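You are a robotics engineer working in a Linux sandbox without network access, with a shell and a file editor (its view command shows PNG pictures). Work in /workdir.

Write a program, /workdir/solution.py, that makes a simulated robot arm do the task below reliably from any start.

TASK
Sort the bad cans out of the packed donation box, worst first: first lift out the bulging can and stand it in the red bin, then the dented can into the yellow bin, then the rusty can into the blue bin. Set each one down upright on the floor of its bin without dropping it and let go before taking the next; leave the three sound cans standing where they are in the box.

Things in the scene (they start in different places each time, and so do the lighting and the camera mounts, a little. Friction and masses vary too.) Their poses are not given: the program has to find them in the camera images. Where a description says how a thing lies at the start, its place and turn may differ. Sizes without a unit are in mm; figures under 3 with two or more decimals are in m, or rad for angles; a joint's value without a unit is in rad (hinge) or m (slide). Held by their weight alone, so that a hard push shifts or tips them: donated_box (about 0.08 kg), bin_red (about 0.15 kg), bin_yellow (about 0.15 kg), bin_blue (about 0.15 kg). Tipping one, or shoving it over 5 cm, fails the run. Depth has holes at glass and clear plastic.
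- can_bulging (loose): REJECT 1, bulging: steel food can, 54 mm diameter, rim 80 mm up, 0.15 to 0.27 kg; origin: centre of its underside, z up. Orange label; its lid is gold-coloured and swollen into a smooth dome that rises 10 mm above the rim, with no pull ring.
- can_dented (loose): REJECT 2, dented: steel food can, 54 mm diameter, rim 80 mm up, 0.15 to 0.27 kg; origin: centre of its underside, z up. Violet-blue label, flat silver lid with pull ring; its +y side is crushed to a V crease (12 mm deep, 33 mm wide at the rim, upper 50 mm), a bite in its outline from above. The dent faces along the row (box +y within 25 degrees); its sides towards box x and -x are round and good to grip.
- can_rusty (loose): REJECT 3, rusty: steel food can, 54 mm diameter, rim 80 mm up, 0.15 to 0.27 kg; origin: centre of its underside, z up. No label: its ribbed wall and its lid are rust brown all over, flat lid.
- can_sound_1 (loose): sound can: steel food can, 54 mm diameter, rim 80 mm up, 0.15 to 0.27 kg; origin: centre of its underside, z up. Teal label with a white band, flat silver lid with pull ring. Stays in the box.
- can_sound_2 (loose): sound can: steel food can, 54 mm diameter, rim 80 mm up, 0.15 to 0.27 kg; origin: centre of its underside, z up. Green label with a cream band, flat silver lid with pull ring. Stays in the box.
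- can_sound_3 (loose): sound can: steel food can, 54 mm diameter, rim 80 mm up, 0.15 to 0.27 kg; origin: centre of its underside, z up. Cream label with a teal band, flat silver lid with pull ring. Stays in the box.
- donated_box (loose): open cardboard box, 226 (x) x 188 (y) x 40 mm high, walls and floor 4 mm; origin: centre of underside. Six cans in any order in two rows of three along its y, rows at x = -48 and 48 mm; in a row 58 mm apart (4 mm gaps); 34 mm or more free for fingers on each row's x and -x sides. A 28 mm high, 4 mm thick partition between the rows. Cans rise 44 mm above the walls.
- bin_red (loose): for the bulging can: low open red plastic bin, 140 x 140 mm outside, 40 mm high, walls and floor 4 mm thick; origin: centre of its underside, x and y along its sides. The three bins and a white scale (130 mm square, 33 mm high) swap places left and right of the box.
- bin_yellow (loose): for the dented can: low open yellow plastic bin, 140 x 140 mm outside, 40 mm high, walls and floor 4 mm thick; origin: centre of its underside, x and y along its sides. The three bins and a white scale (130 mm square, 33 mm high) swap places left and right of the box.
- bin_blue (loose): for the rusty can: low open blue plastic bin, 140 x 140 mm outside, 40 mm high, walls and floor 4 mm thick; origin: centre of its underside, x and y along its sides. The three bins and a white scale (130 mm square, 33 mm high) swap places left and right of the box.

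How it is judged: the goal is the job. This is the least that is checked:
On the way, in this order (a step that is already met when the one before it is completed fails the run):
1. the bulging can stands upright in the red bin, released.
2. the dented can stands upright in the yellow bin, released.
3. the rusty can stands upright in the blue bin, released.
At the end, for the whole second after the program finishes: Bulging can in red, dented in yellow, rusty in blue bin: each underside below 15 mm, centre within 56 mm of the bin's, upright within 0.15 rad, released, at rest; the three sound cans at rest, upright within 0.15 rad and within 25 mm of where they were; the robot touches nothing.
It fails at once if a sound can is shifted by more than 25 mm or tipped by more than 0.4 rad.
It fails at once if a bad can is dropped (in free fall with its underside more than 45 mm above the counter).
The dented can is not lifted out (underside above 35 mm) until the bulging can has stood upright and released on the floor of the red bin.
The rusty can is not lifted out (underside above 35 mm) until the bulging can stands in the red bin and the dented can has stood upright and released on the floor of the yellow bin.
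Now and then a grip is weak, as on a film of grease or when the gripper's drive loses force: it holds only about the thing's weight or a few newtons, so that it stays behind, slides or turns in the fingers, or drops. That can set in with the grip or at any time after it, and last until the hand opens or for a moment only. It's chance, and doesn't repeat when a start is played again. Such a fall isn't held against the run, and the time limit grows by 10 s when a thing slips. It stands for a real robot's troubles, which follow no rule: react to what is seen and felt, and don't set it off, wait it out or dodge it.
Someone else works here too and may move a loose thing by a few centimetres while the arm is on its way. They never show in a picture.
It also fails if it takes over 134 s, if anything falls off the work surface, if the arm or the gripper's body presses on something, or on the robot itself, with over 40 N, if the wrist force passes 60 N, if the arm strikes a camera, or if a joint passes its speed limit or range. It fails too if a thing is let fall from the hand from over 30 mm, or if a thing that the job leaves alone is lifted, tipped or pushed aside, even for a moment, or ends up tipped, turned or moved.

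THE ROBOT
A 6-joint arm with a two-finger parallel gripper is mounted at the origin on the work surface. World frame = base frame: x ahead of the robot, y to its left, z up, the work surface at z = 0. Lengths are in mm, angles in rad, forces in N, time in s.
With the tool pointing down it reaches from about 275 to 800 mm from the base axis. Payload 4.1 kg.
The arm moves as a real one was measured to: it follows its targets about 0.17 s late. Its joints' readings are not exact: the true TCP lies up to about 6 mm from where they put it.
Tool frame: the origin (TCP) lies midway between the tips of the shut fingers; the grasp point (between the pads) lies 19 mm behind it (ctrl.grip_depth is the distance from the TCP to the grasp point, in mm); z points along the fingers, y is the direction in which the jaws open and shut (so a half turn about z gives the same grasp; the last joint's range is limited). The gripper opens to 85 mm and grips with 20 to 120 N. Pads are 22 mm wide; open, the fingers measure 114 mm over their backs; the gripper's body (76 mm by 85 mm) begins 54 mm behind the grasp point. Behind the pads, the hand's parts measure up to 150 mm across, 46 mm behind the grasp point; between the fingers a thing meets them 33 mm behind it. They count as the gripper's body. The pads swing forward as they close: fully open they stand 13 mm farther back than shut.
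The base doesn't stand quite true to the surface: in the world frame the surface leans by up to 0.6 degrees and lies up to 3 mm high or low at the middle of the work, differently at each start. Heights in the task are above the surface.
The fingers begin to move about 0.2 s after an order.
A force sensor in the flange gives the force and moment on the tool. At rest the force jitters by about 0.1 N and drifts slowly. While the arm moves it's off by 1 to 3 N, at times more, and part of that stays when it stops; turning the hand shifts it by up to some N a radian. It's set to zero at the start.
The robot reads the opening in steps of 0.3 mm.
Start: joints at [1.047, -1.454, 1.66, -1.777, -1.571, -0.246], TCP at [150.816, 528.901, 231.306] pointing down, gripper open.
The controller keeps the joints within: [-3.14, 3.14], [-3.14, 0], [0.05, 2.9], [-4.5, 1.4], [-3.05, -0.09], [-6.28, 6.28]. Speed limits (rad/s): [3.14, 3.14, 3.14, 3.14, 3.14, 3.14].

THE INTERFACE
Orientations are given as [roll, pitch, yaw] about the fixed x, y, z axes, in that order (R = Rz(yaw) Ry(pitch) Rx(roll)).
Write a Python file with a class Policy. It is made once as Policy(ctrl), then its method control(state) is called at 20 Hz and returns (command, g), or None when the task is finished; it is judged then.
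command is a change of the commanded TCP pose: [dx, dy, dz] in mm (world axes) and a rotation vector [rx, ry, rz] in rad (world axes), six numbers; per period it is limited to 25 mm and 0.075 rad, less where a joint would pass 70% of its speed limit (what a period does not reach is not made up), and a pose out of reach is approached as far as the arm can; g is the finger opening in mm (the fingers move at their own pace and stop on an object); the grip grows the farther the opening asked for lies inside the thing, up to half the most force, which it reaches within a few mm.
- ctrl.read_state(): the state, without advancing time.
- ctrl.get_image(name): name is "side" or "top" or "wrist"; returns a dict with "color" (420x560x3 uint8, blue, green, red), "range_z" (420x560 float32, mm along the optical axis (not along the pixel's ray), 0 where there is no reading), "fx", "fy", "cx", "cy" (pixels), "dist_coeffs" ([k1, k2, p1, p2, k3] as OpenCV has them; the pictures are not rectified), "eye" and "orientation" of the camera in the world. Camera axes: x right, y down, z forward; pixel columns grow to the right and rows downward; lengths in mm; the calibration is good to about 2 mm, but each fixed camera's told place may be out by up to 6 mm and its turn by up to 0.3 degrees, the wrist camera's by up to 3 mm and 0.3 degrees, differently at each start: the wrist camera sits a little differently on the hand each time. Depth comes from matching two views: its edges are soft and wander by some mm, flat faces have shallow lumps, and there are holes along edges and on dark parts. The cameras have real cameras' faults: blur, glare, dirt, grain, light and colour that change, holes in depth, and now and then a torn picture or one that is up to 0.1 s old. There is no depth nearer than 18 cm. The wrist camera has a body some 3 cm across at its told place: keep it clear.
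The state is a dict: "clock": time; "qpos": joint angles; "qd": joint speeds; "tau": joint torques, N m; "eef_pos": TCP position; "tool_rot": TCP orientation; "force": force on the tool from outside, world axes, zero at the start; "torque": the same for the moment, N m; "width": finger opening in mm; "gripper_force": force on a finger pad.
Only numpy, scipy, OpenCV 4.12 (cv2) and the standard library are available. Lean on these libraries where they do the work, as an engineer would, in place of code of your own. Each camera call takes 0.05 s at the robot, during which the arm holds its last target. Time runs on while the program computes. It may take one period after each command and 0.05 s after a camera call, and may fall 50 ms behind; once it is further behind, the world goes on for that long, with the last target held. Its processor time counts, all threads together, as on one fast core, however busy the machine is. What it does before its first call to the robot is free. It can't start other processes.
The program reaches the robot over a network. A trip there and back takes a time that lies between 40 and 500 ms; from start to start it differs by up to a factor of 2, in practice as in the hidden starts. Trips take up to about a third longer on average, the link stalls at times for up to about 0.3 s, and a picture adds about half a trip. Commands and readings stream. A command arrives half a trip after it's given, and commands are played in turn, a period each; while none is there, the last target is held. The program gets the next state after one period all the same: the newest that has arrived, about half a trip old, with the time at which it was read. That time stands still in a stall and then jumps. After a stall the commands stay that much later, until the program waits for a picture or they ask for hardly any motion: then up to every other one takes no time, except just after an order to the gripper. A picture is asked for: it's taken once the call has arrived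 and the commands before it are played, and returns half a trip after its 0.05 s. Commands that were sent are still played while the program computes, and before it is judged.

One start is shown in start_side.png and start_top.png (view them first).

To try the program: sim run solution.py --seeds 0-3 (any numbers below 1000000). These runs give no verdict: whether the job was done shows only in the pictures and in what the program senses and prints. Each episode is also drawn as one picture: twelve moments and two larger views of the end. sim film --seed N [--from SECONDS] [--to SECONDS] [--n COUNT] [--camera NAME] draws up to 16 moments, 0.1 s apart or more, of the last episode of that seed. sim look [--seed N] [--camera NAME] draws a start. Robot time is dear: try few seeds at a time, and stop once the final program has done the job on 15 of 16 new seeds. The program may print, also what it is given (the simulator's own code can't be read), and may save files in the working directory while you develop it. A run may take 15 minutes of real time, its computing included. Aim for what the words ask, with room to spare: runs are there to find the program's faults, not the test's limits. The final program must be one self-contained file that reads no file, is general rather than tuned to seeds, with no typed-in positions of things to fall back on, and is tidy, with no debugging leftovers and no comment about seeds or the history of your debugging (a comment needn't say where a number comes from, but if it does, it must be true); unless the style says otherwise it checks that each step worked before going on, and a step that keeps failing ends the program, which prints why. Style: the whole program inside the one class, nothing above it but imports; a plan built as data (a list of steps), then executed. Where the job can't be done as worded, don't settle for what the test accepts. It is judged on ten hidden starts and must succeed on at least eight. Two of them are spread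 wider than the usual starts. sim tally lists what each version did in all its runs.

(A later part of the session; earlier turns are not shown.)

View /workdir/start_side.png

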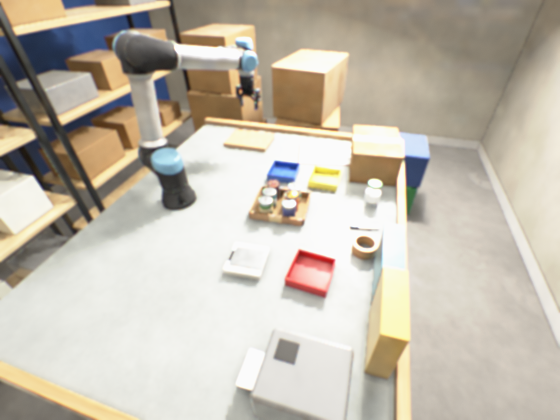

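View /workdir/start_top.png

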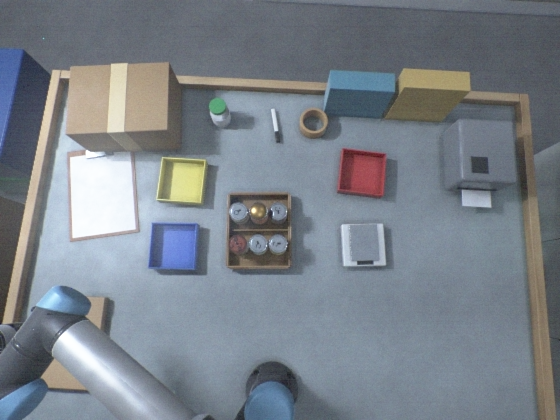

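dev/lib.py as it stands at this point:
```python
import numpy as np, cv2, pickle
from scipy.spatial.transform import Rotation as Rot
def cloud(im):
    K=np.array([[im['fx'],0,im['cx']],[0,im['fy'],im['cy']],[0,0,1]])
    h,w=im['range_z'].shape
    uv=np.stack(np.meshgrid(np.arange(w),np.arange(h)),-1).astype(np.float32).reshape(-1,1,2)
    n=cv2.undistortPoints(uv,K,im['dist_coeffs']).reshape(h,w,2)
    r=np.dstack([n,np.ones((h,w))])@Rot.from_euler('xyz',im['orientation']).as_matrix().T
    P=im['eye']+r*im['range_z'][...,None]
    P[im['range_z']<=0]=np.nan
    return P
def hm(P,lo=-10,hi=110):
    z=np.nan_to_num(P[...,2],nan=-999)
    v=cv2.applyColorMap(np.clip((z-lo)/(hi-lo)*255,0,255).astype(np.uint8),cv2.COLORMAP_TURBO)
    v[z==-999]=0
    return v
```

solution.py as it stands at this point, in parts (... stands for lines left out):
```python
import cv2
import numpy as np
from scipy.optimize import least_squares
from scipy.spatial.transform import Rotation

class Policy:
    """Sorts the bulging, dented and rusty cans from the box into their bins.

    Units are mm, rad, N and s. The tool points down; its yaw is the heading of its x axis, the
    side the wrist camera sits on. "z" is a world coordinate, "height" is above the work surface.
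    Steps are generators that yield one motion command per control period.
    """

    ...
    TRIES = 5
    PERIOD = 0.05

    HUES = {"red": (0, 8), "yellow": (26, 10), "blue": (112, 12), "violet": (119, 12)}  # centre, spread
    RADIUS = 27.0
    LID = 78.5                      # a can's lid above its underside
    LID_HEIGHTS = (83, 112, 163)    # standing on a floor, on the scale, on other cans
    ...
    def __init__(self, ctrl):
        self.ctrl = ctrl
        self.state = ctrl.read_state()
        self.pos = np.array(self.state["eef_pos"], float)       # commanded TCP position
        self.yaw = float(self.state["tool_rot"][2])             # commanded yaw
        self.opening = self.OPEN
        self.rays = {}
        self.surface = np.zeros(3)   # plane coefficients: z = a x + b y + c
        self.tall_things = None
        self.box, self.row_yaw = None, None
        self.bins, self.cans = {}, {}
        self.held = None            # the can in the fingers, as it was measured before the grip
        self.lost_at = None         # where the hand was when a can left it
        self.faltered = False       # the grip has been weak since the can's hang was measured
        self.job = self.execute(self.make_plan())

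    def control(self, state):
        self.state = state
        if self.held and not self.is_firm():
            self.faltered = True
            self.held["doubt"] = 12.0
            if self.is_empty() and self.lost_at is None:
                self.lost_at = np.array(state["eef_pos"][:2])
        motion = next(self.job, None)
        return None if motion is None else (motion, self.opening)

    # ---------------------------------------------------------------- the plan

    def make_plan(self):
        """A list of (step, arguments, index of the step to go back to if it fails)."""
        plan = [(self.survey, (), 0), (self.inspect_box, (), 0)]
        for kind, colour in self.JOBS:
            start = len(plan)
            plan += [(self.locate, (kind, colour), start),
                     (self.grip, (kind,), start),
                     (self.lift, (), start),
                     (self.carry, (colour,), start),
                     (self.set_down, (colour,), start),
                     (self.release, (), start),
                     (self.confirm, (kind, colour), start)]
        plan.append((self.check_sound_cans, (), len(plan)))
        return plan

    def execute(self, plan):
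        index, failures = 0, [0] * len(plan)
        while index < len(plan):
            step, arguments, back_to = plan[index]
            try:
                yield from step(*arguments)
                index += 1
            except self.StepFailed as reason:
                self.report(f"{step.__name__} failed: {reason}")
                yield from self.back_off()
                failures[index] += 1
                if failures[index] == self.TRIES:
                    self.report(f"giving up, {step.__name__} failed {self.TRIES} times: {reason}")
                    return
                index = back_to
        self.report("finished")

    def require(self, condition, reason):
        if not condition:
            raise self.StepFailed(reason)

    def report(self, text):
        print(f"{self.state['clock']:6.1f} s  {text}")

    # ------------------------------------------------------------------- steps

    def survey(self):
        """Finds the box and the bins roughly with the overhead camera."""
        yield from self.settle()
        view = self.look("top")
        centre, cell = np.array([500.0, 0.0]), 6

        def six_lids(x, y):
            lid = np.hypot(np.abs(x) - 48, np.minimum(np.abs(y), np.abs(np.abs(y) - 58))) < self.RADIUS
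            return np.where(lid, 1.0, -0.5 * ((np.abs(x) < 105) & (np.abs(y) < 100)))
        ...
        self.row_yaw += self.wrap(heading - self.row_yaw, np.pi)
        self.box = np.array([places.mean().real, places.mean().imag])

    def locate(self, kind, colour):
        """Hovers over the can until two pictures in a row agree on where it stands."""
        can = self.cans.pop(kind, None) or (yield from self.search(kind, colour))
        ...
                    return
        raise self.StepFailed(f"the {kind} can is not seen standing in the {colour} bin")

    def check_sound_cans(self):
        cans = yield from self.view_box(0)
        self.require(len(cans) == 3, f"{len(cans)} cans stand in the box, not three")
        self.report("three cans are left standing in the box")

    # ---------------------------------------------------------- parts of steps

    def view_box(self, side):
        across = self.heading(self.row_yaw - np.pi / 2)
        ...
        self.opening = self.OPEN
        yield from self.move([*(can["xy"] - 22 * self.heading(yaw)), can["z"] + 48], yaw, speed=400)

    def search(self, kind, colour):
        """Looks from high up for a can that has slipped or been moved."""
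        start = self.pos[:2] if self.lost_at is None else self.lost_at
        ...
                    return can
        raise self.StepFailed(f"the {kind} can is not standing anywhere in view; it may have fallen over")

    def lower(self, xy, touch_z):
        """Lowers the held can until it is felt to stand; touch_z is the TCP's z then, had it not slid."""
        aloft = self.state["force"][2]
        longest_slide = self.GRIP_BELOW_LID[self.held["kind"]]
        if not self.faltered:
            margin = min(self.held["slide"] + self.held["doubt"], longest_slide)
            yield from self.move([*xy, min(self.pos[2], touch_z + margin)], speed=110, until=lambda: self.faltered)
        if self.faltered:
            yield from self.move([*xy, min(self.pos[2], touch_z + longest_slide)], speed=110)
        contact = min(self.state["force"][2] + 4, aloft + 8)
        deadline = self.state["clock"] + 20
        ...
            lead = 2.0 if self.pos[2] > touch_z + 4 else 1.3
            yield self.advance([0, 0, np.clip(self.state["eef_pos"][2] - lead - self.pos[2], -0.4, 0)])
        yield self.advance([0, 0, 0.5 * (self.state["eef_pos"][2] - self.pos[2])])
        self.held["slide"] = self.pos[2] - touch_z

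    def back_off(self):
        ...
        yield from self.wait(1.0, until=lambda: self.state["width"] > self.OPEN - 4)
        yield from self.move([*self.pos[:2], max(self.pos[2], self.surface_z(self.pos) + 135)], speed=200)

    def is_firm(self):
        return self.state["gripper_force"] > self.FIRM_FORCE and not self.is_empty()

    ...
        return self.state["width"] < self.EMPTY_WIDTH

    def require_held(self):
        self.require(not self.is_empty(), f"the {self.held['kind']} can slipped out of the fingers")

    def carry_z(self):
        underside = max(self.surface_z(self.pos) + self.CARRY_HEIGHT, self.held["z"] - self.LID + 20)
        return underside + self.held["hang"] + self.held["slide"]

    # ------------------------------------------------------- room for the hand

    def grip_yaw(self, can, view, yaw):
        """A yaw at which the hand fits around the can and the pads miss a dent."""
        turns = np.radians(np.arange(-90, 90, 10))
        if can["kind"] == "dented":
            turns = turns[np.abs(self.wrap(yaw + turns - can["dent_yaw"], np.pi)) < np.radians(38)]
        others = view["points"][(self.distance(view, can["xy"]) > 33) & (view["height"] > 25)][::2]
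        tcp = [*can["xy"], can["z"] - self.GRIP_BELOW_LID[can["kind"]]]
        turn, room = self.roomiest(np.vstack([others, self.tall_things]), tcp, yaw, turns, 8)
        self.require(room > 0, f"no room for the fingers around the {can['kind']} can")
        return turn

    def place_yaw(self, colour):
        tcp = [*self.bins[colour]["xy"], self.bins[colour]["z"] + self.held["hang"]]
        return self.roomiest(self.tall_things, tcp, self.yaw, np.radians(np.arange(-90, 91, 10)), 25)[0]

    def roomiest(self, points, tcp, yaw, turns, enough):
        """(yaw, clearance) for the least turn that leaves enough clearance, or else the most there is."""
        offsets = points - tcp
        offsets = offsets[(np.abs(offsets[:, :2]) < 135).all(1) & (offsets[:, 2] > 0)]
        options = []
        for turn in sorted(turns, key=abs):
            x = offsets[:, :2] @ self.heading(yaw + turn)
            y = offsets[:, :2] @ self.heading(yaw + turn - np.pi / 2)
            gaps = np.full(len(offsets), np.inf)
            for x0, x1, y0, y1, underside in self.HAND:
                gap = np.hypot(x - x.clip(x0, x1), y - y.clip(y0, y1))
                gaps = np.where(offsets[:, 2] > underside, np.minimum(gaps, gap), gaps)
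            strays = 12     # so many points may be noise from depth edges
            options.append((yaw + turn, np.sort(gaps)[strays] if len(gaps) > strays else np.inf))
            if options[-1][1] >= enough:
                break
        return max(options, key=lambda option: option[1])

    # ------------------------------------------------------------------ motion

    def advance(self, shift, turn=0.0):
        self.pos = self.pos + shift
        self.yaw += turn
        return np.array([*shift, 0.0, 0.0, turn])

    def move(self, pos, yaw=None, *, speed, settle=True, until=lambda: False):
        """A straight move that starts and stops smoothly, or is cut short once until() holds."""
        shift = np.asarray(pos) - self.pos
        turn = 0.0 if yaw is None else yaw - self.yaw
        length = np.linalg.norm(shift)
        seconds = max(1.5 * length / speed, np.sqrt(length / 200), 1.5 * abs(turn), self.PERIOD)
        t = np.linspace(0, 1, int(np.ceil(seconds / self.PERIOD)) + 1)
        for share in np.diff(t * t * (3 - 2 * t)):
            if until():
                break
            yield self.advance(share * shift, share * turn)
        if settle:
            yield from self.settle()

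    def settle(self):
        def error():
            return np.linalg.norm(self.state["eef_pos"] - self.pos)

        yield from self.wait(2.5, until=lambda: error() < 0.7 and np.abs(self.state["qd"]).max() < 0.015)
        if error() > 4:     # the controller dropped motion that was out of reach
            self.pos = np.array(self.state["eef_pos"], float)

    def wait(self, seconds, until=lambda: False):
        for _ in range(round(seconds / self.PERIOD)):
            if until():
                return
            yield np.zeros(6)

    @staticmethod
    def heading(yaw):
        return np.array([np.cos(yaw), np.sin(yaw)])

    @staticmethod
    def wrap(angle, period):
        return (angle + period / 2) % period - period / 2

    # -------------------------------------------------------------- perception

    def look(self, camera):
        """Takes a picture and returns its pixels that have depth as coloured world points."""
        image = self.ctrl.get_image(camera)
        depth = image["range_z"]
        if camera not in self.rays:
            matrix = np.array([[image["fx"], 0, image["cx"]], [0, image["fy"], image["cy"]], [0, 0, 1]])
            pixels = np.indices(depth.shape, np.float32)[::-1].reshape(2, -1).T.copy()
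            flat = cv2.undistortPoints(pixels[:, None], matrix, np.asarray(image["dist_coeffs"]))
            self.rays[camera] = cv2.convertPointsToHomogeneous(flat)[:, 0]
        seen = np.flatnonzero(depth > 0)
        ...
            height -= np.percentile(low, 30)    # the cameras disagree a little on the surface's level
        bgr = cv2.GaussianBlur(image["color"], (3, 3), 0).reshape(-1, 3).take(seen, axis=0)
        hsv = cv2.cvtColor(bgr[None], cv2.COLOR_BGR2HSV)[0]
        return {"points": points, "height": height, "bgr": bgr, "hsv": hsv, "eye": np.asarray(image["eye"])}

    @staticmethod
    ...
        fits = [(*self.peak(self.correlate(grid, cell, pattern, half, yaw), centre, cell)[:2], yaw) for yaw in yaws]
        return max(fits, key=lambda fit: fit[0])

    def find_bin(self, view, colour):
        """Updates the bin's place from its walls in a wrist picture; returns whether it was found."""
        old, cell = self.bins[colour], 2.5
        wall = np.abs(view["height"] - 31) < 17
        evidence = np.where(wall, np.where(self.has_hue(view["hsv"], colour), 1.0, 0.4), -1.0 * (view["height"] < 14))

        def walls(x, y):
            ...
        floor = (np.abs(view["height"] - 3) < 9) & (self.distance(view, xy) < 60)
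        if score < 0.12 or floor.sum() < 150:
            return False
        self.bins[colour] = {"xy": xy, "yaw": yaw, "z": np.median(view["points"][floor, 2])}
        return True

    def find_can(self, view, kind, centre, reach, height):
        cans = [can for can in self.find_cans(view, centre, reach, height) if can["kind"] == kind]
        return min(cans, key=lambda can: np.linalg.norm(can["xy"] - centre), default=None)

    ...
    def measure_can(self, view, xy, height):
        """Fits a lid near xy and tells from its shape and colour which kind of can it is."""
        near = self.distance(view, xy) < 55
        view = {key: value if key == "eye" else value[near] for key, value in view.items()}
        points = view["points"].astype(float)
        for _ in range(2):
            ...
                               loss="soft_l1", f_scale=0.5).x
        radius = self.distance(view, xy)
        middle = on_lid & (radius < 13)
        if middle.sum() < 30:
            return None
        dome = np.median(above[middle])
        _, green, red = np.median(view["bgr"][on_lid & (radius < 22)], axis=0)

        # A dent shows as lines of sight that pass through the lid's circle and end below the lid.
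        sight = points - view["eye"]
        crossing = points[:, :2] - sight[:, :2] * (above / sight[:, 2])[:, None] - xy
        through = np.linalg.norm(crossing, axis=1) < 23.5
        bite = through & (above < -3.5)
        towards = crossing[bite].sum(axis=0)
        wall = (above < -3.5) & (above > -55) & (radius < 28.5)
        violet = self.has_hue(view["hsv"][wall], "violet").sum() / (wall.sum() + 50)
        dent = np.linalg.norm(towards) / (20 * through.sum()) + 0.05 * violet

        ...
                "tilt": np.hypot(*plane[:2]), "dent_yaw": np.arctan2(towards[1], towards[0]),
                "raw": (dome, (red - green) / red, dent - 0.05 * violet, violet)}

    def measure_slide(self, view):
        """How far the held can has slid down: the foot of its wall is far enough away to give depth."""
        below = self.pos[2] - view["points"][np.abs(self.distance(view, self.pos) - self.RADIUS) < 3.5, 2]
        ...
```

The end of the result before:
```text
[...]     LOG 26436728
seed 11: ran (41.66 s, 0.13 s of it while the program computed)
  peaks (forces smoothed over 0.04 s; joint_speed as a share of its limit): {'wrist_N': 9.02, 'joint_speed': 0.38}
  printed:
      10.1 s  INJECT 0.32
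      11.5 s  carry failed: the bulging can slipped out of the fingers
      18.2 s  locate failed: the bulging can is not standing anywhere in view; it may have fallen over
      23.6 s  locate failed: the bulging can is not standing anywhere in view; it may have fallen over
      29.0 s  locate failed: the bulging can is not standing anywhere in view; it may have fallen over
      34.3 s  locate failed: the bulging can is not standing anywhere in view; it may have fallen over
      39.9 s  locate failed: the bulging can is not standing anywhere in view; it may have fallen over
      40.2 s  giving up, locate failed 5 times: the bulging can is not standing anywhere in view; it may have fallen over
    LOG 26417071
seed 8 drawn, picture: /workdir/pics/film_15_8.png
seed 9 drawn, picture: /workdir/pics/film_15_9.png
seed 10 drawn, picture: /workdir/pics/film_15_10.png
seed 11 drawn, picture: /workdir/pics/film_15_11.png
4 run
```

```bash
cd /workdir/dev; python3 -c "
from lib import *
rows=[]
for f,ts in [('26447591',(12,14,17,22,40,70)),('26420508',(9,12,15,16.5,18,24)),('26436728',(9,12,15,37,41,43)),('26417071',(9,12,14,16,18,22))]:
    ims,log=pickle.load(open('r_%s.pkl'%f,'rb')); T=np.array([i[2]['clock'] for i in ims])
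    t=[]
    for x in ts[1:5] if f!='26447591' else (12,15,19,70):
        i=min(np.searchsorted(T,x),len(T)-1); c=ims[i][1]['color'].copy(); cv2.putText(c,'%.1f'%T[i],(5,20),0,.7,(0,255,255),2); t.append(c)
    rows.append(np.hstack(t))
cv2.imwrite('v.png',np.vstack(rows))"
```

View /workdir/dev/v.png

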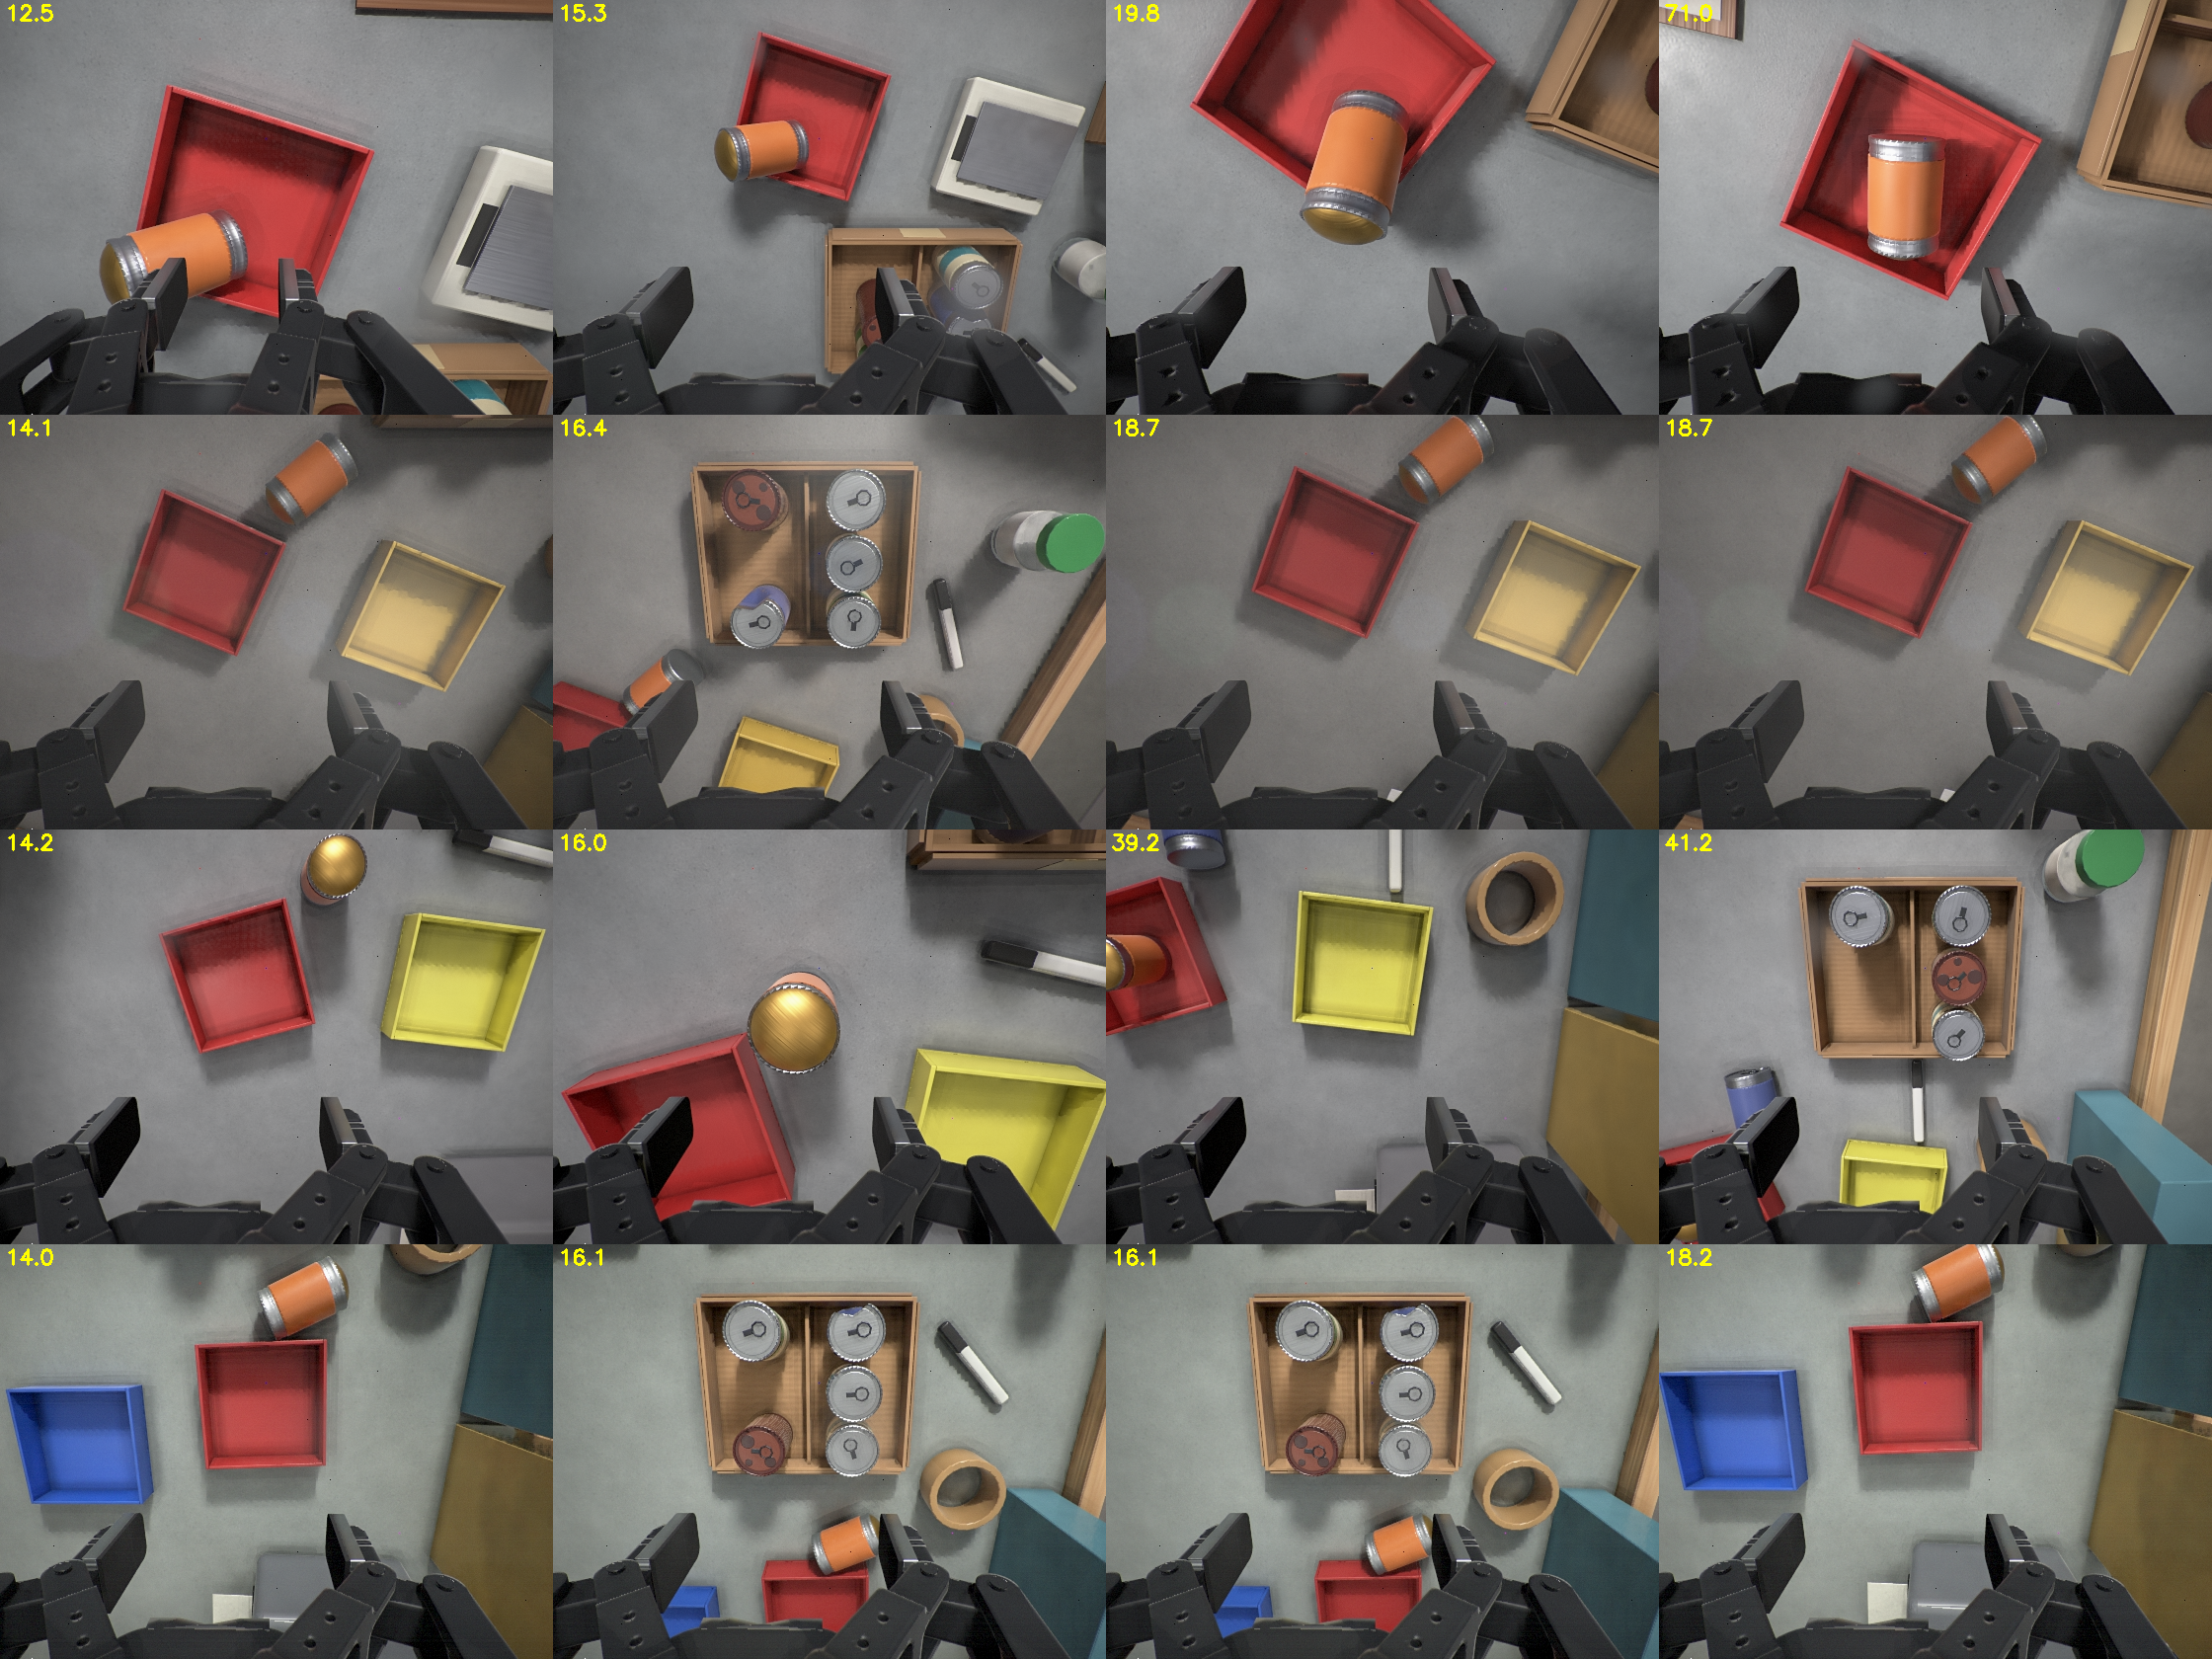

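```bash
cd /workdir; cp solution.py dev/v2.py; python3 - <<'E'
s=open('solution.py').read()
def rep(a,b):
    global s
    assert s.count(a)==1,a
    s=s.replace(a,b)
def between(a,b,new):
    global s
    i=s.index(a); j=s.index(b,i); s=s[:i]+new+s[j:]

rep('''    Units are mm, rad, N and s. The tool points down; its yaw is the heading of its x axis, the
    side the wrist camera sits on. "z" is a world coordinate, "height" is above the work surface.
''','''    Units are mm, rad, N and s. The tool's yaw is the heading of its x axis, the side the wrist
    camera sits on; its tilt is a turn about the jaws' axis that raises that side, 0 pointing down.
    "z" is a world coordinate, "height" is measured from the work surface.
''')
rep('''    HUES = {"red": (0, 8), "yellow": (26, 10), "blue": (112, 12), "violet": (119, 12)}  # centre, spread
''','''    # OpenCV hue (centre, spread) of the bins and of the bad cans' walls.
    HUES = {"red": (0, 8), "yellow": (26, 10), "blue": (112, 12),
            "bulging": (10, 7), "dented": (119, 12), "rusty": (3, 10)}
''')
rep('"violet").sum()','"dented").sum()')
rep('''        self.yaw = float(self.state["tool_rot"][2])             # commanded yaw
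''','''        self.rot = Rotation.from_euler("xyz", self.state["tool_rot"])
        self.yaw, self.tilt = float(self.state["tool_rot"][2]), 0.0
''')
rep('''# commanded TCP position''','''# the commanded pose''')
rep('''        self.lost_at = None         # where the hand was when a can left it
''','''        self.firm_at = self.pos[:2]     # where the hand last had a firm grip
''')
between('        if self.held and not self.is_firm():','        motion = next','''        if self.held and self.is_firm():
            self.firm_at = np.array(state["eef_pos"][:2])
        elif self.held:
            self.faltered = True
            self.held["doubt"] = 12.0
''')
between('    def make_plan','    def require(','''    def make_plan(self):
        """A list of steps. A step is passed over unless its can has the status it is meant for."""
        plan = [{"do": self.survey, "retry_from": 0}, {"do": self.inspect_box, "retry_from": 0}]
        for job in self.JOBS:
            plan += [{"do": step, "job": job, "when": status, "retry_from": len(plan)} for step, status in (
                (self.search, "lost"),
                (self.find_lid_end, "fallen"),
                (self.grip_fallen, "fallen"),
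                (self.stand_up, "held aslant"),
                (self.locate, "standing"),
                (self.grip, "standing"),
                (self.lift, "held"),
                (self.carry, "held"),
                (self.set_down, "held"),
                (self.confirm, "in its bin"))]
        return plan + [{"do": self.check_sound_cans, "retry_from": len(plan)}]

    def execute(self, plan):
        index, failures = 0, [0] * len(plan)
        while index < len(plan):
            step = plan[index]
            self.kind, self.colour = step.get("job", (None, None))
            try:
                if "when" not in step or step["when"] == self.status():
                    yield from step["do"]()
                index += 1
            except self.StepFailed as reason:
                name = step["do"].__name__
                self.report(f"{name} failed: {reason}")
                yield from self.back_off()
                failures[index] += 1
                if failures[index] == self.TRIES:
                    self.report(f"giving up, {name} failed {self.TRIES} times: {reason}")
                    return
                index = step["retry_from"]
        self.report("finished")

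    def status(self):
        if self.held:
            return "held aslant" if "axis" in self.held else "held"
        can = self.cans.get(self.kind)
        if can is None:
            return "lost"
        if "axis" in can:
            return "fallen"
        return "in its bin" if np.linalg.norm(can["xy"] - self.bins[self.colour]["xy"]) < 35 else "standing"

''')
rep('''        self.bins, self.cans = {}, {}
''','''        self.bins, self.cans = {}, {}
        self.kind, self.colour = None, None     # the can being worked on and its bin
''')
between('    def locate','    def check_sound_cans','''    def locate(self):
        """Hovers over the can until two pictures in a row agree on where it stands."""
        can, yaw = self.cans.pop(self.kind), self.row_yaw
        for _ in range(5):
            yield from self.hover(can, yaw)
            view = self.look("wrist")
            seen = self.find_can(view, can["xy"], 70, can["height"])
            self.require(seen, f"the {self.kind} can is not standing where it was last seen")
            turn = self.grip_yaw(seen, view, yaw)
            steady = np.linalg.norm(seen["xy"] - can["xy"]) < 3 and turn == yaw
            can, yaw = seen, turn
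            if steady:
                self.cans[self.kind] = can
                return
        raise self.StepFailed(f"the pictures disagree on where the {self.kind} can is")

    def grip(self):
        can, depth = self.cans[self.kind], self.GRIP_BELOW_LID[self.kind]
        yield from self.move([*can["xy"], can["z"] + 20], speed=150, settle=False)
        yield from self.close_on(can, [*can["xy"], can["z"] - depth], hang=self.LID - depth)

    def lift(self):
        """Straight up until the can's underside is well above its neighbours."""
        for _ in range(4):
            if self.carry_z() - self.pos[2] < 4:
                return
            yield from self.rise()
            self.measure_slide(self.look("wrist"))
        raise self.StepFailed("the can keeps sliding in the fingers")

    def carry(self):
        """Ends a little short of the bin, so that the can doesn't hide it from the camera."""
        yaw = self.place_yaw()
        xy = self.bins[self.colour]["xy"] - 12 * self.heading(yaw)
        yield from self.move([*xy, self.pos[2]], yaw, speed=400)
        self.require_held()

    def set_down(self):
        """Centres the can over the bin, looks again just above the rim, stands it on the floor, lets go."""
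        for _ in range(5):
            view = self.look("wrist")
            self.require_held()
            self.measure_slide(view)
            if not self.find_bin(view):
                continue
            target = self.bins[self.colour]
            above_rim = target["z"] + 70 + self.held["hang"] + self.held["slide"]
            if np.linalg.norm(target["xy"] - self.pos[:2]) < 12 and self.pos[2] < above_rim + 10:
                yield from self.lower(target["xy"], target["z"] + self.held["hang"])
                yield from self.release(target["xy"], target["z"])
                return
            yield from self.move([*target["xy"], above_rim], self.place_yaw(), speed=150)
        raise self.StepFailed(f"can't make out the {self.colour} bin")

    def confirm(self):
        """The can must be seen standing on the floor of its bin."""
        placed = self.cans.pop(self.kind)
        yield from self.hover(placed, self.yaw)
        for _ in range(3):
            view = self.look("wrist")
            can = self.find_can(view, placed["xy"], 60, self.LID_HEIGHTS[0])
            if can and self.find_bin(view):
                target = self.bins[self.colour]
                off = np.linalg.norm(can["xy"] - target["xy"])
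                if off < 45 and can["tilt"] < 0.12 and abs(can["z"] - self.LID - target["z"]) < 6:
                    self.report(f"the {self.kind} can stands in the {self.colour} bin, {off:.0f} mm off centre")
                    return
        raise self.StepFailed(f"the {self.kind} can is not seen standing in the {self.colour} bin")

''')
rep('''    # ---------------------------------------------------------- parts of steps
''','''    # ------------------------------------------- steps for a can that got away

    def search(self):
        """Looks for the can from high up, and at its bin, which the fall may have shifted."""
        self.scene, can = [self.tall_things], None
        bin_xy = self.bins[self.colour]["xy"]
        around = [self.firm_at + 170 * self.heading(self.row_yaw + turn) for turn in (0, np.pi)]
        for count, place in enumerate([bin_xy, self.firm_at, self.box, *around]):
            xy = place - 35 * self.heading(self.row_yaw)
            yield from self.move([*xy, self.surface_z(xy) + 270], self.row_yaw, speed=400)
            view = self.look("wrist")
            self.scene.append(view["points"][view["height"] > 10][::3])
            if count == 0:
                self.find_bin(view)
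            for height in self.LID_HEIGHTS:
                can = can or self.find_can(view, place, 250, height)
            can = can or self.find_fallen(view, place, 250)
            if can:
                self.cans[self.kind] = can
                self.report(f"found the {self.kind} can {self.status()}")
                return
        raise self.StepFailed(f"the {self.kind} can is nowhere to be seen")

    def find_lid_end(self):
        """Looks at both ends of the fallen can, and points its axis at the one with the lid."""
        can, marks = self.cans.pop(self.kind), {}
        if abs(can["axis"][2]) > 0.7:       # too steep for the lower end to be seen
            ends = [np.sign(can["axis"][2])]
        else:
            ends = sorted((1, -1), key=lambda end: abs(self.yaw_along(end * can["axis"]) - self.yaw))
        for end in ends:
            yaw, face = self.yaw_along(end * can["axis"]), can["centre"] + 40 * end * can["axis"]
            yield from self.move([*(face[:2] + 60 * self.heading(yaw)), face[2] + 135], yaw, -0.35, speed=300)
            view = self.look("wrist")
            self.scene.append(view["points"][view["height"] > 10][::3])
            can = self.refit_fallen(view, can)
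            marks[end] = self.lid_marks(view, can["centre"] + 39 * end * can["axis"], end * can["axis"])
        self.report(f"MARKS {marks} {can}")
        can["axis"] = can["axis"] * max(marks, key=marks.get)
        self.require(can["axis"][2] > -0.35, f"the {self.kind} can leans lid down, too steeply to turn it over")
        self.cans[self.kind] = can

    def grip_fallen(self):
        """Grips near the lid with the hand aslant, so that tilting the other way stands the can up."""
        can = self.cans.pop(self.kind)
        for _ in range(4):
            yaw = self.yaw_along(-can["axis"], near=self.yaw if self.tilt == 0 else np.pi / 2)
            xy = can["centre"][:2] - 35 * self.heading(yaw)
            yield from self.move([*xy, can["centre"][2] + 125], yaw, speed=300)
            view = self.look("wrist")
            before, can = can, self.refit_fallen(view, can)
            if np.linalg.norm(can["centre"] - before["centre"]) < 4:
                break
        else:
            raise self.StepFailed(f"the {self.kind} can keeps rolling")
        self.scene.append(view["points"][view["height"] > 10][::3])
        points = np.vstack(self.scene)
        along, radius = self.about_axis(points, can)
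        self.scene = [points[(radius > 33) | (np.abs(along) > 55)]]

        yaw, rise = self.yaw_along(-can["axis"], near=self.yaw), np.arcsin(can["axis"][2])
        options = []
        for share in (0.5, 0.42, 0.34):     # of the whole turn, taken as tilt at the grip
            tilt = share * (np.pi / 2 - rise)
            slant = np.pi / 2 - rise - tilt     # between the fingers and the can's axis
            # The fingers aim at the axis 22 mm from the lid, and stop with the rim 46 mm behind the TCP.
            reach = 46 - 22 * np.cos(slant) - self.RADIUS * np.sin(slant)
            tcp = can["centre"] + 18 * can["axis"] + reach * self.tool_frame(yaw, tilt)[:, 2]
            if self.in_reach(tcp, yaw, tilt):
                options.append((min(self.clearance(self.scene[0], tcp, yaw, tilt), 8), share, tilt, slant, reach, tcp))
        self.report(f"OPT {[(round(o[0]), o[1]) for o in options]} rise {rise:.2f}")
        self.require(options and max(options)[0] > 0, f"no room to grip the fallen {self.kind} can")
        _, _, tilt, slant, reach, tcp = max(options)
        can.update(slant=slant, offset=reach * np.sin(slant))
        yield from self.move(tcp + [0, 0, 110], yaw, tilt, speed=200, settle=False)
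        yield from self.close_on(can, tcp, hang=58 - reach * np.cos(slant))

    def stand_up(self):
        """Turns the can upright on its way to the bin, stands it on the floor and lets go."""
        target, tilt = self.bins[self.colour], -self.held["slant"]
        options = []
        for yaw in np.pi / 2 + np.radians(np.arange(-180, 180, 15)):
            tcp = np.array([*(target["xy"] - self.held["offset"] * self.heading(yaw)), target["z"] + self.held["hang"]])
            if self.in_reach(tcp, yaw, tilt):
                options.append((min(self.clearance(self.scene[0], tcp, yaw, tilt), 20), -abs(yaw - self.yaw), yaw, tcp))
        self.require(options and max(options)[0] > 0, f"no room to stand the can in the {self.colour} bin")
        _, _, yaw, tcp = max(options, key=lambda option: option[:2])
        yield from self.rise()
        yield from self.move([*tcp[:2], self.pos[2]], yaw, tilt, speed=250)
        self.require_held()
        self.held["doubt"] += 4
        yield from self.lower(tcp[:2], tcp[2])
        yield from self.release(target["xy"], target["z"])

    # ---------------------------------------------------------- parts of steps
''')
between('    def search(self, kind, colour)','    def lower(','''    def close_on(self, can, tcp, hang):
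        """Goes straight down to tcp and grips; hang is how far the upright can reaches below the TCP."""
        free = self.state["force"][2]

        def blocked():
            return self.state["force"][2] - free > 10

        yield from self.move(tcp, tilt=self.tilt, speed=90, until=blocked)
        self.require(not blocked(), "the fingers met something on the way down")
        self.opening = self.SQUEEZE
        yield from self.wait(2.5, until=lambda: self.state["gripper_force"] > 3 or self.is_empty())
        touched = self.state["clock"]
        yield from self.wait(1.0, until=lambda: self.state["clock"] > touched + 0.15)
        self.require(self.is_firm() and self.state["width"] < 58,
                     f"poor grip, {self.state['gripper_force']:.0f} N at {self.state['width']:.1f} mm")
        self.cans.pop(self.kind, None)
        self.held = dict(can, origin=(self.pos, self.yaw, self.tilt), hang=hang, slide=0.0, doubt=3.0)
        self.faltered = False

    def rise(self):
        yield from self.move([*self.pos[:2], self.carry_z()], tilt=self.tilt, speed=200,
                             until=lambda: not self.is_firm())
        self.require_held()
        self.require(self.is_firm(), "the grip is weak")

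''')
rep('''touch_z + margin)], speed=110, until=lambda: self.faltered)''','''touch_z + margin)], tilt=self.tilt, speed=110,
                                 until=lambda: self.faltered)''')
rep('''touch_z + longest_slide)], speed=110)''','''touch_z + longest_slide)], tilt=self.tilt, speed=110)''')
rep('self.GRIP_BELOW_LID[self.held["kind"]]','self.GRIP_BELOW_LID[self.kind]')
between('        self.held["slide"] = self.pos[2] - touch_z','    def is_firm','''
    def release(self, xy, floor_z):
        """Lets go of the can, notes that it stands at xy, and rises clear of it."""
        self.held, self.opening = None, self.LET_GO
        yield from self.wait(2.0, until=lambda: self.state["width"] > self.LET_GO - 3)
        self.require(self.state["width"] > self.LET_GO - 8, "the fingers did not open")
        lid = floor_z + self.LID
        self.cans[self.kind] = {"xy": xy, "z": lid, "height": lid - self.surface_z(xy)}
        yield from self.move([*self.pos[:2], lid + 25], tilt=self.tilt, speed=180, settle=False)

    def back_off(self):
        """After a failure: puts a can that is still held back where it came from, and rises."""
        if self.held and not self.is_empty():
            can = self.held
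            origin, yaw, tilt = can["origin"]
            if np.linalg.norm(origin[:2] - self.pos[:2]) > 2:
                yield from self.move([*self.pos[:2], self.carry_z()], tilt=self.tilt, speed=200, settle=False)
                yield from self.move([*origin[:2], self.pos[2]], yaw, tilt, speed=300)
            try:
                yield from self.lower(origin[:2], origin[2])
                yield from self.release(origin[:2], origin[2] - can["hang"])
            except self.StepFailed as reason:
                self.report(f"while putting the can back: {reason}")
            if "axis" in can:
                self.cans.pop(self.kind, None)
        slipped_out, self.held = self.held and self.is_empty(), None
        self.opening = self.SQUEEZE if slipped_out else self.OPEN
        yield from self.wait(1.5, until=lambda: self.state["width"] > self.opening - 12)
        clear = self.surface_z(self.pos) + (230 if slipped_out else 130)
        yield from self.move([*self.pos[:2], max(self.pos[2], clear)], tilt=self.tilt, speed=250, settle=False)
        self.opening = self.OPEN

''')
rep("{self.held['kind']}","{self.kind}")
rep('''        underside = max(self.surface_z(self.pos) + self.CARRY_HEIGHT, self.held["z"] - self.LID + 20)
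        return underside + self.held["hang"] + self.held["slide"]
''','''        clear = self.surface_z(self.pos) + self.CARRY_HEIGHT + self.held["hang"] + self.held["slide"]
        return max(clear, self.held["origin"][0][2] + 30)
''')
between('    def grip_yaw','    def settle','''    def grip_yaw(self, can, view, yaw):
        """A yaw at which the hand fits around the can and the pads miss a dent."""
        turns = np.radians(np.arange(-90, 90, 10))
        if self.kind == "dented":
            turns = turns[np.abs(self.wrap(yaw + turns - can["dent_yaw"], np.pi)) < np.radians(38)]
        others = view["points"][(self.distance(view, can["xy"]) > 33) & (view["height"] > 25)][::2]
        tcp = [*can["xy"], can["z"] - self.GRIP_BELOW_LID[self.kind]]
        turn, room = self.roomiest(np.vstack([others, self.tall_things]), tcp, yaw, turns, 8)
        self.require(room > 0, f"no room for the fingers around the {self.kind} can")
        return turn

    def place_yaw(self):
        tcp = [*self.bins[self.colour]["xy"], self.bins[self.colour]["z"] + self.held["hang"]]
        return self.roomiest(self.tall_things, tcp, self.yaw, np.radians(np.arange(-90, 91, 10)), 25)[0]

    def roomiest(self, points, tcp, yaw, turns, enough):
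        """(yaw, clearance) for the least turn that leaves enough clearance, or else the most there is."""
        options = []
        for turn in sorted(turns, key=abs):
            options.append((yaw + turn, self.clearance(points, tcp, yaw + turn, 0.0)))
            if options[-1][1] >= enough:
                break
        return max(options, key=lambda option: option[1])

    def clearance(self, points, tcp, yaw, tilt):
        """The sideways gap between the hand in a pose and the things whose surfaces are the points."""
        points = points[np.hypot(points[:, 0] - tcp[0], points[:, 1] - tcp[1]) < (300 if tilt else 135)]
        if tilt:    # a leaning hand could pass under a thing's top, so the things are filled in downwards
            points = np.vstack([points[::2] - [0, 0, drop] for drop in range(0, 150, 25)])
            points = points[points[:, 2] > self.surface_z(points) + 10]
        x, y, z = ((points - tcp) @ self.tool_frame(yaw, tilt)).T
        gaps = np.full(len(points), np.inf)
        for x0, x1, y0, y1, start in self.HAND:
            gap = np.hypot(x - x.clip(x0, x1), y - y.clip(y0, y1))
            gaps = np.where(-z > start, np.minimum(gaps, gap), gaps)
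        strays = 12     # so many points may be noise from depth edges
        return np.partition(gaps, strays)[strays] if len(gaps) > strays else np.inf

    def in_reach(self, tcp, yaw, tilt):
        wrist = tcp - 280 * self.tool_frame(yaw, tilt)[:, 2]
        return 290 < np.hypot(*wrist[:2]) < 790

    # ------------------------------------------------------------------ motion

    def advance(self, shift, turn=0.0, lean=0.0):
        """Moves the commanded pose on by one period's worth and returns the command for it."""
        self.pos, self.yaw, self.tilt = self.pos + shift, self.yaw + turn, self.tilt + lean
        spin = (Rotation.from_matrix(self.tool_frame(self.yaw, self.tilt)) * self.rot.inv()).as_rotvec()
        spin *= 0.07 / max(np.linalg.norm(spin), 0.07)
        self.rot = Rotation.from_rotvec(spin) * self.rot
        return np.r_[shift, spin]

    def move(self, pos, yaw=None, tilt=0.0, *, speed, settle=True, until=lambda: False):
        """A straight move that starts and stops smoothly, or is cut short once until() holds."""
        shift = np.asarray(pos) - self.pos
        turn, lean = 0.0 if yaw is None else yaw - self.yaw, tilt - self.tilt
        length = np.linalg.norm(shift)
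        seconds = max(1.5 * length / speed, np.sqrt(length / 200), 1.2 * np.hypot(turn, 1.8 * lean), self.PERIOD)
        t = np.linspace(0, 1, int(np.ceil(seconds / self.PERIOD)) + 1)
        for share in np.diff(t * t * (3 - 2 * t)):
            if until():
                break
            yield self.advance(share * shift, share * turn, share * lean)
        if settle:
            yield from self.settle()

''')
rep('''            self.pos = np.array(self.state["eef_pos"], float)

''','''            self.pos = np.array(self.state["eef_pos"], float)
            self.rot = Rotation.from_euler("xyz", self.state["tool_rot"])

''')
rep('''    @staticmethod
    def heading(yaw):''','''    @staticmethod
    def tool_frame(yaw, tilt):
        return Rotation.from_euler("xyz", [np.pi, -tilt, yaw]).as_matrix()

    def yaw_along(self, direction, near=np.pi / 2):
        return near + self.wrap(np.arctan2(direction[1], direction[0]) - near, 2 * np.pi)

    @staticmethod
    def heading(yaw):''')
rep('''"hsv": hsv, "eye": np.asarray(image["eye"])}''','''"hsv": hsv, "image": image}''')
rep('''value if key == "eye" else''','''value if key == "image" else''')
rep('''points - view["eye"]''','''points - view["image"]["eye"]''')
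rep('''            matrix = np.array([[image["fx"], 0, image["cx"]], [0, image["fy"], image["cy"]], [0, 0, 1]])
''','')
rep('''matrix, np.asarray(image["dist_coeffs"]))''','''*self.lens(image))''')
rep('''    @staticmethod
    def fit_surface''','''    @staticmethod
    def lens(image):
        matrix = np.array([[image["fx"], 0, image["cx"]], [0, image["fy"], image["cy"]], [0, 0, 1]])
        return matrix, np.asarray(image["dist_coeffs"])

    @staticmethod
    def fit_surface''')
rep('def find_bin(self, view, colour):','def find_bin(self, view):')
rep('old, cell = self.bins[colour], 2.5','old, cell = self.bins[self.colour], 2.5')
rep('np.where(self.has_hue(view["hsv"], colour), 1.0, 0.4), -1.0 * (view["height"] < 14))','0.4 + 0.6 * self.has_hue(view["hsv"], self.colour), -1.0 * (view["height"] < 14))')
rep('''        self.bins[colour] = {"xy": xy, "yaw": yaw, "z": np.median''','''        self.bins[self.colour] = {"xy": xy, "yaw": yaw, "z": np.median''')
rep('def find_can(self, view, kind, centre','def find_can(self, view, centre')
rep('if can["kind"] == kind]','if can["kind"] == self.kind]')
rep('''        if middle.sum() < 30:
''','''        if middle.sum() < 30 or np.mean(np.abs(above[rim]) < 2.2) < 0.7:
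''')
rep('''    def measure_slide''','''    def find_fallen(self, view, centre, reach):
        """The best fit of a can's wall to a patch of the right colour that rises above the bins."""
        wall = self.has_hue(view["hsv"], self.kind) & (np.abs(view["height"] - 97) < 54)
        wall &= self.distance(view, centre) < reach
        for can in self.find_cans(view, centre, reach, self.LID_HEIGHTS[0]):
            wall &= self.distance(view, can["xy"]) > 32
        points, cell = view["points"][wall].astype(float), 4
        cells = tuple(((points[:, :2] - centre + reach) // cell).astype(int).T)
        grid = np.zeros((2 * reach // cell + 1,) * 2, np.uint8)
        grid[cells] = 1
        patch = cv2.connectedComponents(grid)[1][cells]
        fits = []
        for label in np.flatnonzero(np.bincount(patch) > 250):
            mine = points[patch == label]
            for yaw in np.radians([0, 45, 90, 135]):
                guess = {"centre": mine.mean(axis=0) - [0, 0, 22], "axis": np.r_[self.heading(yaw), 0]}
                fits.append(self.fit_cylinder(mine[::len(mine) // 200], guess))
        fits = [self.trim_cylinder(view, fit) for fit in sorted(fits, key=lambda fit: -fit["share"]) if fit["share"] > 0.6]
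        return next((fit for fit in fits if fit), None)

    def refit_fallen(self, view, can):
        seen = self.find_fallen(view, can["centre"][:2], 100)
        self.require(seen, f"lost sight of the fallen {self.kind} can")
        return dict(seen, axis=seen["axis"] * np.sign(seen["axis"] @ can["axis"]))

    @staticmethod
    def about_axis(points, can):
        """Each point's distance along the can's axis and from it."""
        offset = points - can["centre"]
        along = offset @ can["axis"]
        return along, np.linalg.norm(offset - along[:, None] * can["axis"], axis=1)

    def fit_cylinder(self, points, guess):
        across = null_space(guess["axis"][None])

        def posed(change):
            axis = guess["axis"] + across @ change[2:]
            return {"centre": guess["centre"] + across @ change[:2], "axis": axis / np.linalg.norm(axis)}

        fit = least_squares(lambda change: self.about_axis(points, posed(change))[1] - self.RADIUS, np.zeros(4),
                            x_scale=[30, 30, 1, 1], loss="cauchy", f_scale=1.5, max_nfev=30)
        return dict(posed(fit.x), share=np.mean(np.abs(fit.fun) < 2))

    def trim_cylinder(self, view, can):
        """Centres a fitted cylinder between its ends; None unless it is as long as a can and not upright."""
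        along, radius = self.about_axis(view["points"][view["height"] > 43], can)
        along = along[(np.abs(radius - self.RADIUS) < 2.5) & (np.abs(along) < 70)]
        if len(along) < 250:
            return None
        low, high = np.percentile(along, [1, 99])
        if not 45 < high - low < 92 or abs(can["axis"][2]) > 0.98:
            return None
        if high - low > 72:
            middle = (low + high) / 2
        elif abs(can["axis"][2]) > 0.2:     # the lower end of a leaning can is hidden
            middle = high - 39 if can["axis"][2] > 0 else low + 39
        else:
            return None
        return {"centre": can["centre"] + middle * can["axis"], "axis": can["axis"]}

    def lid_marks(self, view, face, normal):
        """How much a can's end looks like its lid: gold for the bulging can, else the pull ring's contrast."""
        image = view["image"]
        grid = np.indices((41, 41)).transpose(1, 2, 0) - 20.0
        local = Rotation.from_euler("xyz", image["orientation"]).inv().apply(
            face + grid.reshape(-1, 2) @ null_space(normal[None]).T - image["eye"])
        pixels = cv2.projectPoints(local, np.zeros(3), np.zeros(3), *self.lens(image))[0]
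        end = cv2.remap(image["color"], pixels.reshape(41, 41, 2).astype(np.float32), None, cv2.INTER_LINEAR)
        inside = np.linalg.norm(grid, axis=2) < 18
        if self.kind == "bulging":
            return np.median(cv2.cvtColor(end, cv2.COLOR_BGR2HSV)[inside, 1]) / 255
        grey = cv2.GaussianBlur(cv2.cvtColor(end, cv2.COLOR_BGR2GRAY).astype(np.float32), (0, 0), 0.8)
        lines = cv2.morphologyEx(grey, cv2.MORPH_BLACKHAT, cv2.getStructuringElement(cv2.MORPH_ELLIPSE, (11, 11)))
        return lines[inside].mean() / grey[inside].mean()

    def measure_slide''')
rep('from scipy.optimize','from scipy.linalg import null_space\nfrom scipy.optimize')
rep('''        self.tall_things = None
''','''        self.tall_things = None
        self.scene = []             # points on the things around a fallen can
''')
open('solution.py','w').write(s)
E
cat > dev/t3.py <<'E'
import sys,glob,time; sys.path.insert(0,'/workdir')
from lib import *
from solution import Policy
np.set_printoptions(suppress=True,precision=2)
class C:
    grip_depth=18.7
    def read_state(s): return s.st
    def get_image(s,n): return s.im
for f,kind,t0,t1 in eval(sys.argv[1]):
    ims,log=pickle.load(open('r_%s.pkl'%f,'rb'))
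    c=C(); c.st=ims[0][2]; c.im=ims[0][1]; p=Policy(c); list(p.survey()); p.kind=kind; print(f)
    for n,im,st,*_ in ims:
        if n!='wrist' or not t0<st['clock']<t1: continue
        c.im=im; v=p.look(n); t=time.process_time()
        r=p.find_fallen(v,st['eef_pos'][:2],250); t=time.process_time()-t
        print(' %.1f %.2fs'%(st['clock'],t),r,[(k['kind'],h) for h in p.LID_HEIGHTS for k in p.find_cans(v,st['eef_pos'][:2],250,h)])
E
cd dev; python3 t3.py "[('26447591','bulging',12,75),('26420508','bulging',0,20),('26436728','dented',30,45),('26417071','bulging',12,20)]"; python3 -c "
import sys; sys.path.insert(0,'..')
from solution import *
print(Policy.tool_frame(0,0.5))"
```

```text
26447591
 12.5 0.03s {'centre': array([356.07, 251.08,  53.36]), 'axis': array([ 0.77,  0.24, -0.59])} []
 15.3 0.05s {'centre': array([356.33, 250.48,  53.28]), 'axis': array([ 0.77,  0.24, -0.59])} [('sound', 83)]
 17.1 0.04s {'centre': array([355.95, 250.89,  53.6 ]), 'axis': array([ 0.77,  0.25, -0.59])} []
 19.8 0.04s {'centre': array([355.65, 250.23,  53.46]), 'axis': array([ 0.76,  0.25, -0.6 ])} []
 22.2 0.05s {'centre': array([355.17, 249.45,  53.35]), 'axis': array([ 0.77,  0.24, -0.6 ])} [('rusty', 83)]
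 24.8 0.04s {'centre': array([355.95, 250.84,  53.59]), 'axis': array([ 0.76,  0.26, -0.59])} []
 27.9 0.04s {'centre': array([355.48, 250.07,  53.44]), 'axis': array([ 0.76,  0.25, -0.6 ])} []
 28.7 0.04s {'centre': array([355.58, 250.19,  53.33]), 'axis': array([ 0.76,  0.25, -0.6 ])} []
 31.1 0.05s {'centre': array([355.06, 249.5 ,  53.41]), 'axis': array([ 0.77,  0.23, -0.59])} [('rusty', 83)]
 34.0 0.04s {'centre': array([356.13, 250.84,  53.6 ]), 'axis': array([ 0.76,  0.25, -0.59])} []
 37.0 0.04s {'centre': array([355.46, 250.15,  53.37]), 'axis': array([ 0.77,  0.24, -0.6 ])} []
 39.4 0.05s {'centre': array([355.07, 249.4 ,  53.29]), 'axis': array([ 0.77,  0.24, -0.59])} [('rusty', 83)]
 41.5 0.07s None [('sound', 83), ('sound', 83), ('rusty', 83), ('sound', 83), ('sound', 83)]
 43.6 0.06s {'centre': array([354.93, 249.59,  53.82]), 'axis': array([ 0.76,  0.25, -0.6 ])} []
 44.9 0.05s {'centre': array([355.03, 249.58,  53.33]), 'axis': array([ 0.76,  0.25, -0.6 ])} [('rusty', 83)]
 47.9 0.04s {'centre': array([356.07, 250.84,  53.63]), 'axis': array([ 0.76,  0.25, -0.59])} []
 50.9 0.04s {'centre': array([355.56, 250.17,  53.31]), 'axis': array([ 0.77,  0.25, -0.59])} []
 51.8 0.04s {'centre': array([355.58, 250.15,  53.35]), 'axis': array([ 0.76,  0.25, -0.6 ])} []
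 56.2 0.03s None []
 57.7 0.04s None []
 58.9 0.01s None []
 71.0 0.03s {'centre': array([386.29, 285.02,  34.71]), 'axis': array([ 0.94,  0.34, -0.01])} []
 71.0 0.03s {'centre': array([386.28, 285.11,  34.67]), 'axis': array([0.94, 0.34, 0.  ])} []
 71.0 0.03s {'centre': array([386.28, 285.01,  34.75]), 'axis': array([0.94, 0.33, 0.  ])} []
 73.4 0.05s {'centre': array([385.07, 284.01,  34.57]), 'axis': array([0.94, 0.34, 0.01])} []
26420508
 3.3 0.06s None [('bulging', 83), ('rusty', 83), ('sound', 83), ('sound', 83), ('sound', 83), ('dented', 83)]
 4.9 0.10s None [('bulging', 83), ('sound', 83), ('dented', 83), ('sound', 83)]
 9.3 0.05s None [('rusty', 83), ('sound', 83), ('sound', 83), ('sound', 83)]
 14.1 0.02s {'centre': array([ 483.59, -161.74,   30.24]), 'axis': array([0.53, 0.85, 0.  ])} []
 16.4 0.05s None [('rusty', 83), ('sound', 83), ('sound', 83), ('sound', 83), ('dented', 83)]
 18.7 0.02s {'centre': array([ 483.06, -162.01,   30.25]), 'axis': array([ 0.54,  0.84, -0.01])} []
26436728
 30.5 0.03s None [('sound', 83), ('dented', 83)]
 34.8 0.05s None [('rusty', 83), ('sound', 83), ('sound', 83), ('sound', 83)]
 39.2 0.04s None []
 41.2 0.06s None [('sound', 83), ('rusty', 83), ('sound', 83), ('sound', 83)]
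 43.3 0.03s None []
 44.2 0.04s None []
26417071
 14.0 0.05s {'centre': array([ 661.99, -200.57,   29.86]), 'axis': array([0.9 , 0.45, 0.02])} []
 16.1 0.08s None [('sound', 83), ('rusty', 83), ('sound', 83), ('sound', 83), ('dented', 83)]
 18.2 0.03s {'centre': array([ 661.64, -200.83,   29.72]), 'axis': array([0.89, 0.45, 0.01])} []
 19.4 0.05s {'centre': array([ 662.08, -200.29,   29.76]), 'axis': array([0.89, 0.45, 0.02])} []
[[ 8.77582562e-01 -5.87126951e-17  4.79425539e-01]
 [ 6.16297582e-33 -1.00000000e+00 -1.22464680e-16]
 [ 4.79425539e-01  1.07472868e-16 -8.77582562e-01]]
```

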